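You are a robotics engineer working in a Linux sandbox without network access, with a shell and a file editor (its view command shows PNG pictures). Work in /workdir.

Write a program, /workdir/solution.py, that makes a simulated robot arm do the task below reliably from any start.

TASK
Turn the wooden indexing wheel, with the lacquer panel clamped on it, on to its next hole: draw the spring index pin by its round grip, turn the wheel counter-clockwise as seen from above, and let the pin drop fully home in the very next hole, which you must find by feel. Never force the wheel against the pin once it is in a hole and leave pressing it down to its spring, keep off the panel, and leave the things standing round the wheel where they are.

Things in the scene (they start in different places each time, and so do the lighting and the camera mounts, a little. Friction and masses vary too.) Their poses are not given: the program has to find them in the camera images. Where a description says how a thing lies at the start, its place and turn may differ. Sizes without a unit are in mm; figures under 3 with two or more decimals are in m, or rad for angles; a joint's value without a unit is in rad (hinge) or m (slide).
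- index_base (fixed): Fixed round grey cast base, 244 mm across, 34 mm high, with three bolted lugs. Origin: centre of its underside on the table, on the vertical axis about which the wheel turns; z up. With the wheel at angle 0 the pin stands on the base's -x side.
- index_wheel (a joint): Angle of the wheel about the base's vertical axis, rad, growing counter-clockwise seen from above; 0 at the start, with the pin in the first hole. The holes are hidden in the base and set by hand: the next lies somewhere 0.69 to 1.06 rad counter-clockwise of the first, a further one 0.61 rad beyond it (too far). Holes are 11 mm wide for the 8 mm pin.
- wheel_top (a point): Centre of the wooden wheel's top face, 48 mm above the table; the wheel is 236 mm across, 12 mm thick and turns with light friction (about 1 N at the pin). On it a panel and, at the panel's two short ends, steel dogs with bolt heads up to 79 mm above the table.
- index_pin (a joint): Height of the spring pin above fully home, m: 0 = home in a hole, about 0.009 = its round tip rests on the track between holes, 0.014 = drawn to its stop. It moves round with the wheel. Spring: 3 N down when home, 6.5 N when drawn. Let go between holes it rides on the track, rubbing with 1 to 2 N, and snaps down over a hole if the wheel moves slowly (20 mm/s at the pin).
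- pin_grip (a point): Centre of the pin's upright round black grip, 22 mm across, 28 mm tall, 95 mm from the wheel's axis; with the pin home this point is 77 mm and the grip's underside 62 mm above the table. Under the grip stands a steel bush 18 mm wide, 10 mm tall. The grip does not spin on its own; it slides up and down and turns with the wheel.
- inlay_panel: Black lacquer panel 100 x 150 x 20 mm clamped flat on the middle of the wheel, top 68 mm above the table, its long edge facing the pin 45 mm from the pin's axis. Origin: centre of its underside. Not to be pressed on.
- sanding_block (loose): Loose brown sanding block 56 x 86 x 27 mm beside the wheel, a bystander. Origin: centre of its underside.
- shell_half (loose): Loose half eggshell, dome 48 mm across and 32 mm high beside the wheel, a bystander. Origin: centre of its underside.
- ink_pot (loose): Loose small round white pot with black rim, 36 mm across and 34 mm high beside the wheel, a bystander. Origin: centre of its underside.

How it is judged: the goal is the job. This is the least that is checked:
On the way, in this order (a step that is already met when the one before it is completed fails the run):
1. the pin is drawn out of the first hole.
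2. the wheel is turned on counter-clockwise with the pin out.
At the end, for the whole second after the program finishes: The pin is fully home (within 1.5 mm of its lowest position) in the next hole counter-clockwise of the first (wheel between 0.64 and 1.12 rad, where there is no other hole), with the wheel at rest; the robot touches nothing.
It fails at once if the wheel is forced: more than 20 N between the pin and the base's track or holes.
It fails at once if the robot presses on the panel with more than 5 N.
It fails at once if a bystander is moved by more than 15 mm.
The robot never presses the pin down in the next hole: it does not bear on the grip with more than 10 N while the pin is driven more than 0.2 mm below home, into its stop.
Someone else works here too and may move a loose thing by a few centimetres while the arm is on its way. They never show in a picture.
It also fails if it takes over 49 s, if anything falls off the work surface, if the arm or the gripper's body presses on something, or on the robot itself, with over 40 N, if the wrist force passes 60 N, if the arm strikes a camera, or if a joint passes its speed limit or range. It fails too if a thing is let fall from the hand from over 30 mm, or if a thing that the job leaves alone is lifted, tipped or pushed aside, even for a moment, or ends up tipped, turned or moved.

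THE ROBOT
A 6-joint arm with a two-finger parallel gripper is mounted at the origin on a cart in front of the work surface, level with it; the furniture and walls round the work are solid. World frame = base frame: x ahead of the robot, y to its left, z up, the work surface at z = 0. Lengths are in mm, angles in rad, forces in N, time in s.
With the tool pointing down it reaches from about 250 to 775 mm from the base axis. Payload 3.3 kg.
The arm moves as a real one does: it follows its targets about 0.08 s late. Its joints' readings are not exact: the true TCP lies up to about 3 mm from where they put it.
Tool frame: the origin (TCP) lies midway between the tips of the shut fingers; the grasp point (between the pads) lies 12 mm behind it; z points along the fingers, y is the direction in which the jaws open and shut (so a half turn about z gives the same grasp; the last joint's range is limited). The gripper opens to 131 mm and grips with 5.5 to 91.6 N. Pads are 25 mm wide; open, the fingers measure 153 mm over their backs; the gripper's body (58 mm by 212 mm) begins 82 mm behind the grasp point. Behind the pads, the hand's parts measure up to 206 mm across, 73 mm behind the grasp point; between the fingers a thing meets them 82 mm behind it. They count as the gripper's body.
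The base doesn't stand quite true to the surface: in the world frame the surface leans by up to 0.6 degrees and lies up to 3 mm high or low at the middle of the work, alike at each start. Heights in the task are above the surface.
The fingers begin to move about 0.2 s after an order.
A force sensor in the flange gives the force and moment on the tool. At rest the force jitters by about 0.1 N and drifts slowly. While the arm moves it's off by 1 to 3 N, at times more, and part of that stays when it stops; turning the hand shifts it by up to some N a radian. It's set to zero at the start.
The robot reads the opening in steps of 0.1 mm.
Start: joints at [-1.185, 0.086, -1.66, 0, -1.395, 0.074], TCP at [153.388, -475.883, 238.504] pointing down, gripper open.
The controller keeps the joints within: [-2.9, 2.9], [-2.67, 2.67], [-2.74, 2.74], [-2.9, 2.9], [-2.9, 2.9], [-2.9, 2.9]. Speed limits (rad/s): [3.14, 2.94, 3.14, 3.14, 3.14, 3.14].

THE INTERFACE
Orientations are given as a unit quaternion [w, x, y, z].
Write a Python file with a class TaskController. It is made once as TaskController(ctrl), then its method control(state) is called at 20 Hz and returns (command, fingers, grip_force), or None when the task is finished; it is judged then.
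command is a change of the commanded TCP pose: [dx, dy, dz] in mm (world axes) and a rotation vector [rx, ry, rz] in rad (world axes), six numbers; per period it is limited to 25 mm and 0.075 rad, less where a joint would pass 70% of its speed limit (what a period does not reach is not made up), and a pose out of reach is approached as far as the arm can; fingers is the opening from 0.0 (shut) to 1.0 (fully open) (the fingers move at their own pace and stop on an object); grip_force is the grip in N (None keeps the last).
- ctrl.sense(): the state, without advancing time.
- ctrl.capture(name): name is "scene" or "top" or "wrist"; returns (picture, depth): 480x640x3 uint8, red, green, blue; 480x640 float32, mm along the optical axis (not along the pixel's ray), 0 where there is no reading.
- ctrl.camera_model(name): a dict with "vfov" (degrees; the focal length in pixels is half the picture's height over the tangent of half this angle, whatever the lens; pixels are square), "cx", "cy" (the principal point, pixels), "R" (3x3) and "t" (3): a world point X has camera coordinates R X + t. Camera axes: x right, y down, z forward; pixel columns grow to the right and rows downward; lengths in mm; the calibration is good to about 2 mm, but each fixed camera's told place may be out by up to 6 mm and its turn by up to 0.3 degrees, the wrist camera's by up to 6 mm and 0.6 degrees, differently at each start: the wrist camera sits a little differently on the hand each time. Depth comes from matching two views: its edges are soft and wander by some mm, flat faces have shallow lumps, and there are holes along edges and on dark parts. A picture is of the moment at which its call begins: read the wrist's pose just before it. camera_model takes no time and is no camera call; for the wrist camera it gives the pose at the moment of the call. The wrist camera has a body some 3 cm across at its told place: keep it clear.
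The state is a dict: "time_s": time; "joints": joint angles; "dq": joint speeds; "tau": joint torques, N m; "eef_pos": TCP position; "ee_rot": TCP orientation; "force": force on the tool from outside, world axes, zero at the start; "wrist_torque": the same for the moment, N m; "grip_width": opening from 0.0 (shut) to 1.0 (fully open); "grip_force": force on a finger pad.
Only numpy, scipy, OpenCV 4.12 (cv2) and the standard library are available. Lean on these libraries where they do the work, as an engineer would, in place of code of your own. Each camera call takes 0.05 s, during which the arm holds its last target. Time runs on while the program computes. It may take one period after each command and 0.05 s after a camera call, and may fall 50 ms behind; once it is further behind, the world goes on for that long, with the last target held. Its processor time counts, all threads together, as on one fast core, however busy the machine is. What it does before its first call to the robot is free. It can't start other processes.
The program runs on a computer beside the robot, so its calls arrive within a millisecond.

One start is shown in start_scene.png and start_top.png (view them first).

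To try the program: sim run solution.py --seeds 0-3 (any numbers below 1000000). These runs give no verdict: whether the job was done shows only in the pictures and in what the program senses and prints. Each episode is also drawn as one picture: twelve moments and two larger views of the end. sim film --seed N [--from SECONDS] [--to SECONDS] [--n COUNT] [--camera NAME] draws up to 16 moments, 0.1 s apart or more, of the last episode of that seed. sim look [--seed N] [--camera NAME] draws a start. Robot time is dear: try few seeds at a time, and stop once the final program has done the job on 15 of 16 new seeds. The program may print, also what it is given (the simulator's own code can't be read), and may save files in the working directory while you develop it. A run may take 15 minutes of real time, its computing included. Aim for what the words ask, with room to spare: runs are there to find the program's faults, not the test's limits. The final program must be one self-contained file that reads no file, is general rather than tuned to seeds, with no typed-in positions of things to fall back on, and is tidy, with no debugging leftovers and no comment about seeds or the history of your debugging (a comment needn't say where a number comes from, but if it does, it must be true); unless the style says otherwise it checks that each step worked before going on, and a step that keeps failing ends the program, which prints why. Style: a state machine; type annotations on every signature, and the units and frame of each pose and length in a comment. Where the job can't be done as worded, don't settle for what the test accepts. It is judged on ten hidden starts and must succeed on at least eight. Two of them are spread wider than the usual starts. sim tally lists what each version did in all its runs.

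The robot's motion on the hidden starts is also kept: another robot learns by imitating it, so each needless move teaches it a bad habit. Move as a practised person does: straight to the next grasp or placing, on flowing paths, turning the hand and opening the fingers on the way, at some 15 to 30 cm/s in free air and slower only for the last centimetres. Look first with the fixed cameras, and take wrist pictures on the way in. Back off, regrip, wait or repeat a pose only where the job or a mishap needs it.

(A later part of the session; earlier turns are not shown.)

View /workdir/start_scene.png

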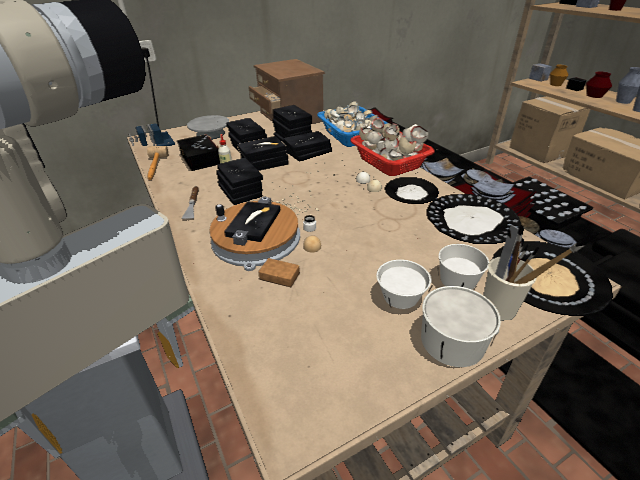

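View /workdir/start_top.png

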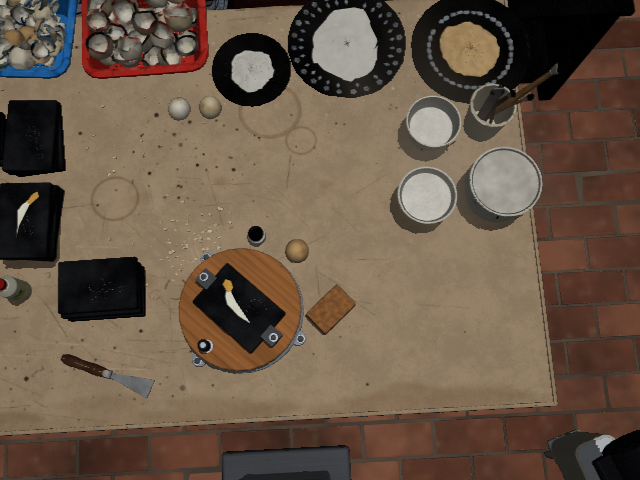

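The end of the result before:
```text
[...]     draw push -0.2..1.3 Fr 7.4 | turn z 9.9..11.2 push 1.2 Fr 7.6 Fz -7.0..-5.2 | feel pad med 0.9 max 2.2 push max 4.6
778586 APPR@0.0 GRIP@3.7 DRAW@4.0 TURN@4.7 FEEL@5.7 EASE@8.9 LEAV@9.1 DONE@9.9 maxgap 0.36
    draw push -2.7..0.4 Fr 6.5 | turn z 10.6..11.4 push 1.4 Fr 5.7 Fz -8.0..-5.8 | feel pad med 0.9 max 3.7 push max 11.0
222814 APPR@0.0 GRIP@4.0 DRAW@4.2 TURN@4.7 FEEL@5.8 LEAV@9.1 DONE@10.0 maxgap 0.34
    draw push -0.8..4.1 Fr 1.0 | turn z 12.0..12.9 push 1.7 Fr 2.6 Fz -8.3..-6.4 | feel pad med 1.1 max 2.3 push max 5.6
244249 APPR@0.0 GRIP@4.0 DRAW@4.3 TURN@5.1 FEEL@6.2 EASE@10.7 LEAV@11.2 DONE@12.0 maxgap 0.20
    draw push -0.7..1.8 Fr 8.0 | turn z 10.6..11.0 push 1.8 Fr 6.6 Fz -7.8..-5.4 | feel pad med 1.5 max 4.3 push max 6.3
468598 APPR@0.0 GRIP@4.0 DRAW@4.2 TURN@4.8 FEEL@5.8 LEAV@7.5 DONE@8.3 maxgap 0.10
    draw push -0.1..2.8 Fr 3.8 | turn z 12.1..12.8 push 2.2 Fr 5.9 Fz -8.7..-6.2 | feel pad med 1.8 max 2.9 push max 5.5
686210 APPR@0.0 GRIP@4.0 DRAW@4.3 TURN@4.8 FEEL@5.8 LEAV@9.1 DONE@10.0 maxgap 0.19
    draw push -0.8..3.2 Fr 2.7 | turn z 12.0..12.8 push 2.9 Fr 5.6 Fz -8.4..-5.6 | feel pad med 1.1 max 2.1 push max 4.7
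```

```bash
cd /workdir; python3 - <<'E'
import pickle,glob,numpy as np
for f in sorted(glob.glob('data/f*.pkl'))[-6:]:
    L=pickle.load(open(f,'rb'));print(f, [(r[0],round(r[1],2),round(n[1]-r[1],2)) for r,n in zip(L,L[1:]) if n[1]-r[1]>.06])
    F=[r for r in L if r[0] in('FEEL','EASE','LEAV')]
    print(' '.join('%.1f'%r[11] for r in F))
    i=[r[0] for r in F].index('LEAV')
    for r in F[i-17:i+7]: print(r[0],' '.join('%.1f'%x if i else '%.2f'%x for i,x in enumerate(r[1:12])))
E
```

```text
data/f1799217527276686596.pkl [('APPR', 0.0, 0.22), ('APPR', 2.67, 0.1), ('APPR', 3.17, 0.1), ('LEAV', 7.82, 0.1)]
9.0 5.5 5.5 5.5 5.5 0.0 0.0 0.0 1.3 0.7 2.2 2.0 0.5 2.1 0.1 2.0 1.4 1.2 0.9 1.1 1.1 1.5 0.7 1.4 0.6 1.0 0.9 0.9 0.8 0.9 0.9 0.9 0.8 0.7 0.4 0.2 0.0 0.0 0.0 0.0 0.0 0.0 0.0 0.0 0.0 0.0 0.0 0.0 0.0 0.0 0.0 0.0 0.0 0.0
FEEL 6.97 61.3 60.1 0.2 11.4 11.8 -0.9 3.4 1.4 30.1 1.5
FEEL 7.02 61.9 60.7 0.2 11.4 11.8 0.4 1.1 1.3 30.1 0.7
FEEL 7.07 62.5 61.3 0.2 11.4 11.8 -0.2 2.5 1.8 30.1 1.4
FEEL 7.12 63.1 61.9 0.2 11.4 11.8 -0.3 1.2 0.3 30.1 0.6
FEEL 7.17 63.7 62.5 0.2 11.4 11.8 -0.9 1.8 0.5 30.1 1.0
FEEL 7.22 64.3 63.1 0.2 11.4 11.8 0.2 1.6 0.4 30.1 0.9
FEEL 7.27 64.9 63.7 0.2 11.4 11.8 0.3 1.9 0.7 30.1 0.9
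FEEL 7.32 65.5 64.3 0.2 11.4 11.8 0.1 2.0 0.6 30.1 0.8
FEEL 7.37 66.1 64.9 0.2 11.4 11.8 -1.1 1.8 0.6 30.1 0.9
FEEL 7.42 66.7 65.5 0.2 11.4 11.8 -0.1 2.1 0.2 30.1 0.9
FEEL 7.47 67.3 66.1 0.2 11.4 11.8 0.4 2.3 0.7 30.1 0.9
FEEL 7.52 67.9 66.7 0.2 11.4 11.8 -0.2 1.7 -0.0 30.1 0.8
FEEL 7.57 68.5 67.3 0.2 11.4 11.8 -0.9 1.2 -0.4 30.1 0.7
FEEL 7.62 69.1 68.0 0.2 11.4 11.8 0.4 0.9 -0.8 30.1 0.4
FEEL 7.67 69.7 68.6 0.3 11.4 11.7 0.8 0.4 -0.3 29.9 0.2
FEEL 7.72 70.3 69.2 0.3 11.4 11.7 1.1 0.0 -0.2 29.9 0.0
FEEL 7.77 70.9 69.9 0.3 11.4 11.7 0.9 0.0 -0.3 29.9 0.0
LEAV 7.82 70.5 70.5 0.3 12.3 11.8 1.0 -0.1 0.1 29.9 0.0
LEAV 7.92 70.5 71.4 0.2 14.7 11.9 0.9 -0.2 -0.4 29.9 0.0
LEAV 7.97 70.5 71.2 0.4 18.3 11.9 0.6 -0.1 -0.4 29.9 0.0
LEAV 8.02 70.5 70.7 1.2 23.0 12.3 1.1 0.1 -0.6 29.9 0.0
LEAV 8.07 70.5 70.2 1.9 28.5 13.9 0.6 -0.1 -1.5 29.9 0.0
LEAV 8.12 70.5 70.1 2.1 34.5 17.7 1.1 -0.8 -1.1 35.1 0.0
LEAV 8.17 70.5 70.2 1.9 40.7 23.3 1.2 -0.4 -1.5 44.4 0.0
data/f1799217529116778586.pkl [('APPR', 0.0, 0.36), ('APPR', 2.51, 0.1), ('APPR', 3.01, 0.1), ('FEEL', 8.21, 0.1), ('LEAV', 9.06, 0.1)]
9.0 5.5 5.5 5.5 5.5 0.0 0.0 0.0 0.0 1.2 1.9 3.0 0.3 0.3 1.1 2.2 0.5 0.8 1.1 1.0 1.0 1.0 1.0 1.0 0.9 1.0 1.0 1.5 1.9 1.2 1.0 0.7 1.0 0.9 0.8 0.9 0.8 0.9 1.3 0.9 1.1 0.8 0.9 0.9 0.9 0.7 0.6 0.4 0.2 0.0 0.0 0.0 0.0 0.0 0.0 0.8 0.7 0.6 0.6 0.6 0.7 1.8 2.7 3.7 3.6 0.5 0.0 0.0 0.0 0.0 0.0 0.0 0.0 0.0 0.0 0.0 0.0 0.0 0.0 0.0 0.0 0.0
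FEEL 8.16 78.1 77.2 0.3 11.5 12.0 -0.2 1.9 -0.3 29.9 0.0
FEEL 8.21 78.7 77.9 0.3 11.5 12.1 -0.4 2.6 -0.6 29.9 0.0
FEEL 8.31 79.3 78.7 0.3 11.5 12.1 -0.0 2.9 0.2 29.9 0.0
FEEL 8.36 79.9 78.8 0.3 11.5 12.1 0.5 2.8 -0.2 29.9 0.0
FEEL 8.41 80.5 79.2 0.3 11.5 12.0 0.0 2.6 0.0 29.9 0.0
FEEL 8.46 81.1 79.8 0.3 11.5 12.0 0.1 2.8 -0.3 29.9 0.0
FEEL 8.51 81.7 80.3 0.3 11.5 12.0 -0.2 4.3 0.3 29.9 0.8
FEEL 8.56 82.3 80.7 0.3 11.5 12.0 -0.4 4.4 0.8 30.1 0.7
FEEL 8.61 82.9 81.3 0.3 11.5 11.9 -0.7 4.1 0.8 30.1 0.6
FEEL 8.66 83.5 82.0 0.2 11.5 12.0 0.1 4.3 0.7 30.1 0.6
FEEL 8.71 84.1 82.7 0.3 11.5 12.0 0.5 3.9 0.7 30.1 0.6
FEEL 8.76 84.7 83.3 0.2 11.5 12.0 0.2 3.6 0.9 30.1 0.7
FEEL 8.81 85.3 83.5 0.2 11.5 11.9 -0.8 6.2 2.5 30.1 1.8
FEEL 8.86 85.9 83.6 0.2 11.5 11.8 -1.5 8.4 4.7 30.1 2.7
EASE 8.91 81.3 83.8 0.2 11.5 11.8 -2.9 10.7 5.6 30.1 3.7
EASE 8.96 81.3 83.8 0.2 11.5 11.8 -3.2 11.0 6.3 30.1 3.6
EASE 9.01 81.3 83.4 0.3 11.5 11.7 1.1 3.3 0.1 30.1 0.5
LEAV 9.06 81.3 82.3 0.2 12.4 11.6 0.2 2.2 -0.4 30.1 0.0
LEAV 9.16 81.3 81.7 0.3 14.8 11.5 0.4 2.2 -0.0 29.9 0.0
LEAV 9.21 81.3 81.8 0.3 18.4 11.9 0.3 2.6 -0.2 29.9 0.0
LEAV 9.26 81.3 82.2 0.2 23.1 13.1 -0.2 2.0 -0.7 29.9 0.0
LEAV 9.31 81.3 81.7 0.3 28.6 15.3 -0.3 1.5 -1.1 29.9 0.0
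LEAV 9.36 81.3 79.7 0.3 34.5 18.7 0.9 3.0 -1.4 35.1 0.0
LEAV 9.41 81.3 78.9 0.3 40.8 23.9 -0.4 3.2 -2.0 44.4 0.0
data/f1799217530960222814.pkl [('APPR', 0.0, 0.34), ('APPR', 2.79, 0.1), ('APPR', 3.24, 0.1), ('LEAV', 9.14, 0.1)]
9.0 5.5 5.5 5.5 5.5 0.0 0.0 0.0 0.0 0.0 0.0 1.6 1.3 1.1 1.7 2.0 2.3 2.0 0.6 1.3 1.1 1.8 1.3 1.6 1.3 1.4 1.2 0.9 1.0 1.0 1.3 1.0 1.2 1.1 1.0 1.0 1.3 1.0 1.3 0.9 0.6 1.2 1.3 1.0 1.6 0.8 0.9 0.9 0.8 0.9 1.2 0.6 1.1 0.8 0.8 0.9 1.3 1.0 1.3 1.2 0.9 0.3 1.4 0.1 0.2 0.0 0.0 0.0 0.0 0.0 0.0 0.7 0.0 0.0 0.0 0.0 0.0 0.0 0.0 0.0 0.0 0.0 0.0
FEEL 8.29 78.6 77.6 -0.2 10.4 10.8 -0.3 3.3 -0.3 30.1 1.2
FEEL 8.34 79.2 78.1 -0.2 10.4 10.8 -0.3 2.3 -0.4 30.1 0.6
FEEL 8.39 79.8 78.7 -0.2 10.4 10.8 -1.0 3.5 -0.6 30.1 1.1
FEEL 8.44 80.4 79.3 -0.2 10.4 10.8 -1.8 2.8 -0.6 30.1 0.8
FEEL 8.49 81.0 79.9 -0.2 10.4 10.8 -1.5 2.7 -0.8 30.1 0.8
FEEL 8.54 81.6 80.4 -0.2 10.4 10.8 -1.9 3.3 -0.8 30.1 0.9
FEEL 8.59 82.2 81.0 -0.2 10.4 10.8 -1.4 3.5 -1.1 30.1 1.3
FEEL 8.64 82.8 81.6 -0.2 10.4 10.8 -2.0 2.7 -0.6 30.1 1.0
FEEL 8.69 83.4 82.2 -0.2 10.4 10.8 -1.3 3.5 -0.9 30.1 1.3
FEEL 8.74 84.0 82.8 -0.1 10.4 10.8 -1.5 3.6 -1.2 30.1 1.2
FEEL 8.79 84.6 83.4 -0.1 10.4 10.8 -1.5 2.8 -0.4 30.1 0.9
FEEL 8.84 85.2 84.0 -0.1 10.4 10.8 0.4 1.4 -0.4 30.1 0.3
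FEEL 8.89 85.8 84.7 -0.0 10.4 10.7 -1.3 3.9 -1.1 30.1 1.4
FEEL 8.94 86.4 85.4 0.1 10.4 10.6 0.4 1.4 -0.4 30.1 0.1
FEEL 8.99 87.0 86.0 0.2 10.4 10.6 0.7 1.3 -0.4 29.9 0.2
FEEL 9.04 87.6 86.7 0.2 10.4 10.6 0.6 0.6 -0.4 29.9 0.0
FEEL 9.09 88.2 87.3 0.2 10.4 10.6 0.5 0.8 -0.4 29.9 0.0
LEAV 9.14 87.9 87.9 0.2 11.3 10.6 -0.1 0.7 -0.7 29.9 0.0
LEAV 9.24 87.9 88.7 0.1 13.7 10.8 0.5 0.7 -1.0 29.9 0.0
LEAV 9.29 87.9 88.6 0.0 17.4 11.0 0.3 0.8 -1.1 29.9 0.0
LEAV 9.34 87.9 88.5 -0.1 22.2 11.8 -0.5 1.9 -0.7 29.9 0.0
LEAV 9.39 87.9 89.2 1.1 27.8 13.8 -0.2 1.6 -2.7 29.9 0.7
LEAV 9.44 87.9 89.7 2.1 33.9 17.7 0.3 1.1 -1.6 35.1 0.0
LEAV 9.49 87.9 89.7 2.0 40.2 23.4 0.3 0.5 -1.8 44.4 0.0
data/f1799217532157244249.pkl [('APPR', 0.0, 0.2), ('APPR', 2.85, 0.1), ('APPR', 3.3, 0.1), ('FEEL', 10.0, 0.1), ('LEAV', 11.15, 0.1)]
9.0 5.5 5.5 5.5 5.5 0.0 0.0 0.0 0.0 0.0 0.0 0.0 1.3 1.8 1.3 1.6 1.7 1.4 1.9 1.6 1.6 1.5 1.5 1.5 1.6 1.5 1.1 1.9 1.3 1.0 0.9 1.1 1.3 1.7 1.4 1.4 1.8 1.7 1.6 1.2 1.2 1.2 1.3 1.2 1.1 1.2 1.3 1.2 1.1 1.3 1.4 1.2 1.1 1.1 1.2 2.0 1.9 2.1 1.7 1.3 1.3 1.6 1.7 1.5 1.5 1.5 1.5 1.5 1.5 1.5 1.4 1.4 1.7 1.2 0.5 0.1 0.0 0.0 0.0 0.0 0.0 0.6 0.6 0.5 0.5 0.5 0.5 1.7 3.0 4.3 4.1 3.1 2.1 2.2 2.2 2.2 2.2 2.2 2.2 2.2 2.2 2.0 2.7 2.6 0.0 0.0 0.0 0.0 0.0 0.0 0.0 0.0 0.0 0.0 0.0
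FEEL 10.30 97.9 96.4 -0.4 11.3 11.8 3.4 -1.5 -0.3 30.1 0.6
FEEL 10.35 98.5 97.0 -0.3 11.3 11.8 3.3 -1.9 -1.1 30.1 0.5
FEEL 10.40 99.1 97.6 -0.3 11.3 11.8 3.8 -1.4 -0.7 30.1 0.5
FEEL 10.45 99.7 98.3 -0.2 11.3 11.8 3.7 -1.1 -1.3 30.1 0.5
FEEL 10.50 100.3 99.0 -0.2 11.3 11.8 3.3 -1.5 -0.4 30.1 0.5
FEEL 10.55 100.9 99.3 -0.4 11.3 11.8 3.7 1.0 -1.3 30.1 1.7
FEEL 10.60 101.5 99.6 -0.5 11.3 11.9 4.2 3.7 -2.5 30.1 3.0
EASE 10.65 97.3 99.8 -0.6 11.3 11.9 4.4 6.0 -3.9 30.1 4.3
EASE 10.70 97.3 99.8 -0.6 11.3 11.9 4.6 6.3 -3.9 30.1 4.1
EASE 10.75 97.3 99.7 -0.4 11.3 11.8 7.1 3.0 -2.7 30.1 3.1
EASE 10.80 97.3 99.5 -0.3 11.3 11.8 7.8 1.5 -1.7 30.1 2.1
EASE 10.85 97.3 99.5 -0.3 11.3 11.8 8.5 1.9 -1.7 30.1 2.2
EASE 10.90 97.3 99.5 -0.3 11.3 11.8 8.6 2.2 -1.4 30.1 2.2
EASE 10.95 97.3 99.5 -0.3 11.3 11.8 8.7 2.1 -1.6 30.1 2.2
EASE 11.00 97.3 99.5 -0.3 11.3 11.8 8.6 2.3 -1.8 30.1 2.2
EASE 11.05 97.3 99.5 -0.3 11.3 11.8 8.8 2.1 -1.6 30.1 2.2
EASE 11.10 97.3 99.5 -0.3 11.3 11.8 8.6 1.9 -1.5 30.1 2.2
LEAV 11.15 97.3 99.5 -0.3 12.2 11.8 8.8 2.1 -1.8 30.1 2.2
LEAV 11.25 97.3 99.5 -0.3 14.6 11.8 8.7 2.0 -1.7 30.1 2.2
LEAV 11.30 97.3 99.5 -0.4 18.3 11.8 7.7 1.5 -2.0 30.1 2.0
LEAV 11.35 97.3 99.6 -0.3 23.0 12.3 4.8 2.6 -6.3 30.1 2.7
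LEAV 11.40 97.3 99.7 -0.2 28.4 14.1 3.4 2.6 -6.4 30.1 2.6
LEAV 11.45 97.3 100.4 0.3 34.4 17.7 4.0 -2.9 -2.8 35.1 0.0
LEAV 11.50 97.3 100.7 0.6 40.7 23.2 4.0 -3.2 -3.1 44.5 0.0
data/f1799217541844468598.pkl [('APPR', 0.0, 0.1), ('APPR', 2.75, 0.1), ('APPR', 3.25, 0.1), ('LEAV', 7.45, 0.1)]
9.0 5.5 5.5 5.5 5.5 0.0 0.0 0.0 0.0 0.0 0.0 1.9 2.1 0.7 1.3 2.0 1.9 1.3 2.6 1.3 2.9 1.1 2.2 1.0 2.3 1.3 2.0 1.2 1.8 0.5 2.0 0.0 0.0 0.0 0.0 0.0 0.0 0.0 0.0 0.0 0.0 0.0 0.0 0.0 0.0 0.0 0.0 0.0 0.0
FEEL 6.60 58.3 56.4 -0.7 10.4 11.2 -1.1 3.4 1.0 30.1 1.9
FEEL 6.65 58.9 57.1 -0.6 10.4 11.2 -2.2 2.4 1.0 30.1 1.3
FEEL 6.70 59.5 57.7 -0.7 10.4 11.2 -1.8 5.0 2.1 30.1 2.6
FEEL 6.75 60.1 58.3 -0.6 10.4 11.2 -1.8 1.4 2.0 30.1 1.3
FEEL 6.80 60.7 58.9 -0.6 10.4 11.2 -2.1 5.0 1.9 30.1 2.9
FEEL 6.85 61.3 59.7 -0.5 10.4 11.1 -1.3 2.2 0.6 30.1 1.1
FEEL 6.90 61.9 60.3 -0.5 10.4 11.0 -2.3 5.1 1.7 30.1 2.2
FEEL 6.95 62.5 61.0 -0.3 10.4 10.9 -0.9 2.2 0.9 30.1 1.0
FEEL 7.00 63.1 61.6 -0.2 10.4 10.9 -2.8 5.5 1.7 30.1 2.3
FEEL 7.05 63.7 62.3 -0.2 10.4 10.8 -1.1 1.8 1.3 30.1 1.3
FEEL 7.10 64.3 62.9 -0.1 10.4 10.8 -2.2 4.1 1.4 30.1 2.0
FEEL 7.15 64.9 63.5 -0.1 10.4 10.8 -0.6 1.5 1.3 30.1 1.2
FEEL 7.20 65.5 64.1 -0.1 10.4 10.8 -1.8 3.9 1.4 30.1 1.8
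FEEL 7.25 66.1 64.8 0.1 10.4 10.6 0.0 -0.3 1.4 30.1 0.5
FEEL 7.30 66.7 65.4 0.2 10.4 10.6 -1.8 3.9 1.0 30.1 2.0
FEEL 7.35 67.3 66.2 0.3 10.4 10.5 0.8 -0.5 0.1 30.1 0.0
FEEL 7.40 67.9 66.9 0.6 10.4 10.3 0.1 -1.5 -0.1 29.9 0.0
LEAV 7.45 67.6 67.6 0.7 11.3 10.2 0.8 -1.1 -0.5 29.9 0.0
LEAV 7.55 67.6 68.4 0.6 13.7 10.4 0.7 -0.7 -0.6 29.9 0.0
LEAV 7.60 67.6 68.4 0.5 17.4 10.7 0.6 -0.7 -1.2 29.9 0.0
LEAV 7.65 67.6 68.3 0.3 22.2 11.6 -0.4 -0.4 -1.2 29.9 0.0
LEAV 7.70 67.6 68.6 1.4 27.8 13.6 0.3 -1.4 -1.8 29.9 0.0
LEAV 7.75 67.6 68.8 2.5 33.8 17.5 1.1 -0.5 -2.1 35.1 0.0
LEAV 7.80 67.6 68.8 2.4 40.2 23.2 0.7 -0.7 -0.6 44.4 0.0
data/f1799217542535686210.pkl [('APPR', 0.0, 0.19), ('APPR', 2.89, 0.1), ('APPR', 3.34, 0.1), ('LEAV', 9.14, 0.1)]
9.0 5.5 5.5 5.5 5.5 0.0 0.0 0.0 0.0 0.0 0.0 1.2 2.1 1.1 1.7 1.5 1.4 1.4 1.4 1.0 1.1 0.9 1.3 1.0 2.0 1.5 0.9 2.0 0.5 1.6 1.2 0.8 1.7 0.6 1.2 1.0 0.9 1.1 0.9 0.9 1.1 1.0 0.8 1.7 1.3 0.7 1.2 1.0 1.0 0.9 0.9 1.1 1.1 1.0 0.9 1.1 1.1 1.0 0.9 1.1 1.2 0.7 0.3 1.2 0.0 0.0 0.0 0.0 0.0 0.0 0.0 0.0 0.0 0.0 0.0 0.0 0.0 0.0 0.0 0.0 0.0 0.0
FEEL 8.29 78.1 76.8 0.1 10.5 10.9 -2.3 2.4 0.1 30.1 0.9
FEEL 8.34 78.7 77.4 0.1 10.5 10.9 -1.6 2.3 -0.4 30.1 0.9
FEEL 8.39 79.3 78.0 0.1 10.5 10.9 -1.5 3.0 -0.5 30.1 1.1
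FEEL 8.44 79.9 78.6 0.1 10.5 10.9 -1.8 3.2 -0.4 30.1 1.1
FEEL 8.49 80.5 79.2 0.1 10.5 10.9 -2.1 2.8 0.1 30.1 1.0
FEEL 8.54 81.1 79.8 0.1 10.5 10.9 -1.3 2.2 -0.5 30.1 0.9
FEEL 8.59 81.7 80.4 0.1 10.5 10.9 -1.7 2.0 -0.9 30.1 1.1
FEEL 8.64 82.3 81.0 0.1 10.5 10.9 -2.6 2.1 -0.7 30.1 1.1
FEEL 8.69 82.9 81.6 0.1 10.5 10.9 -2.9 2.4 -0.3 30.1 1.0
FEEL 8.74 83.5 82.2 0.1 10.5 10.9 -1.8 1.9 -0.9 30.1 0.9
FEEL 8.79 84.1 82.8 0.1 10.5 10.9 -1.6 2.4 -0.4 30.1 1.1
FEEL 8.84 84.7 83.4 0.1 10.5 10.9 -1.7 2.5 -0.8 30.1 1.2
FEEL 8.89 85.3 84.0 0.1 10.5 10.8 -2.1 2.0 -1.2 30.1 0.7
FEEL 8.94 85.9 84.7 0.1 10.5 10.8 -2.1 0.8 -1.6 30.1 0.3
FEEL 8.99 86.5 85.3 0.1 10.5 10.8 -2.4 2.8 -1.2 30.1 1.2
FEEL 9.04 87.1 85.9 0.1 10.5 10.8 -1.8 0.3 0.1 29.9 0.0
FEEL 9.09 87.7 86.6 0.1 10.5 10.8 -2.1 0.0 0.2 29.9 0.0
LEAV 9.14 87.2 87.2 0.1 11.4 10.9 -2.4 -0.1 0.3 29.9 0.0
LEAV 9.24 87.2 88.0 0.0 13.8 10.9 -2.2 0.2 -0.2 29.9 0.0
LEAV 9.29 87.2 88.0 -0.1 17.5 11.2 -2.0 0.3 -0.5 29.9 0.0
LEAV 9.34 87.2 87.9 -0.2 22.3 12.1 -3.1 0.3 -0.3 29.9 0.0
LEAV 9.39 87.2 88.3 1.2 27.8 14.0 -2.2 0.3 -1.4 29.9 0.0
LEAV 9.44 87.2 88.7 2.5 33.9 17.9 -2.0 0.3 -1.3 35.1 0.0
LEAV 9.49 87.2 88.6 2.4 40.3 23.5 -1.9 0.2 -1.2 44.4 0.0
```

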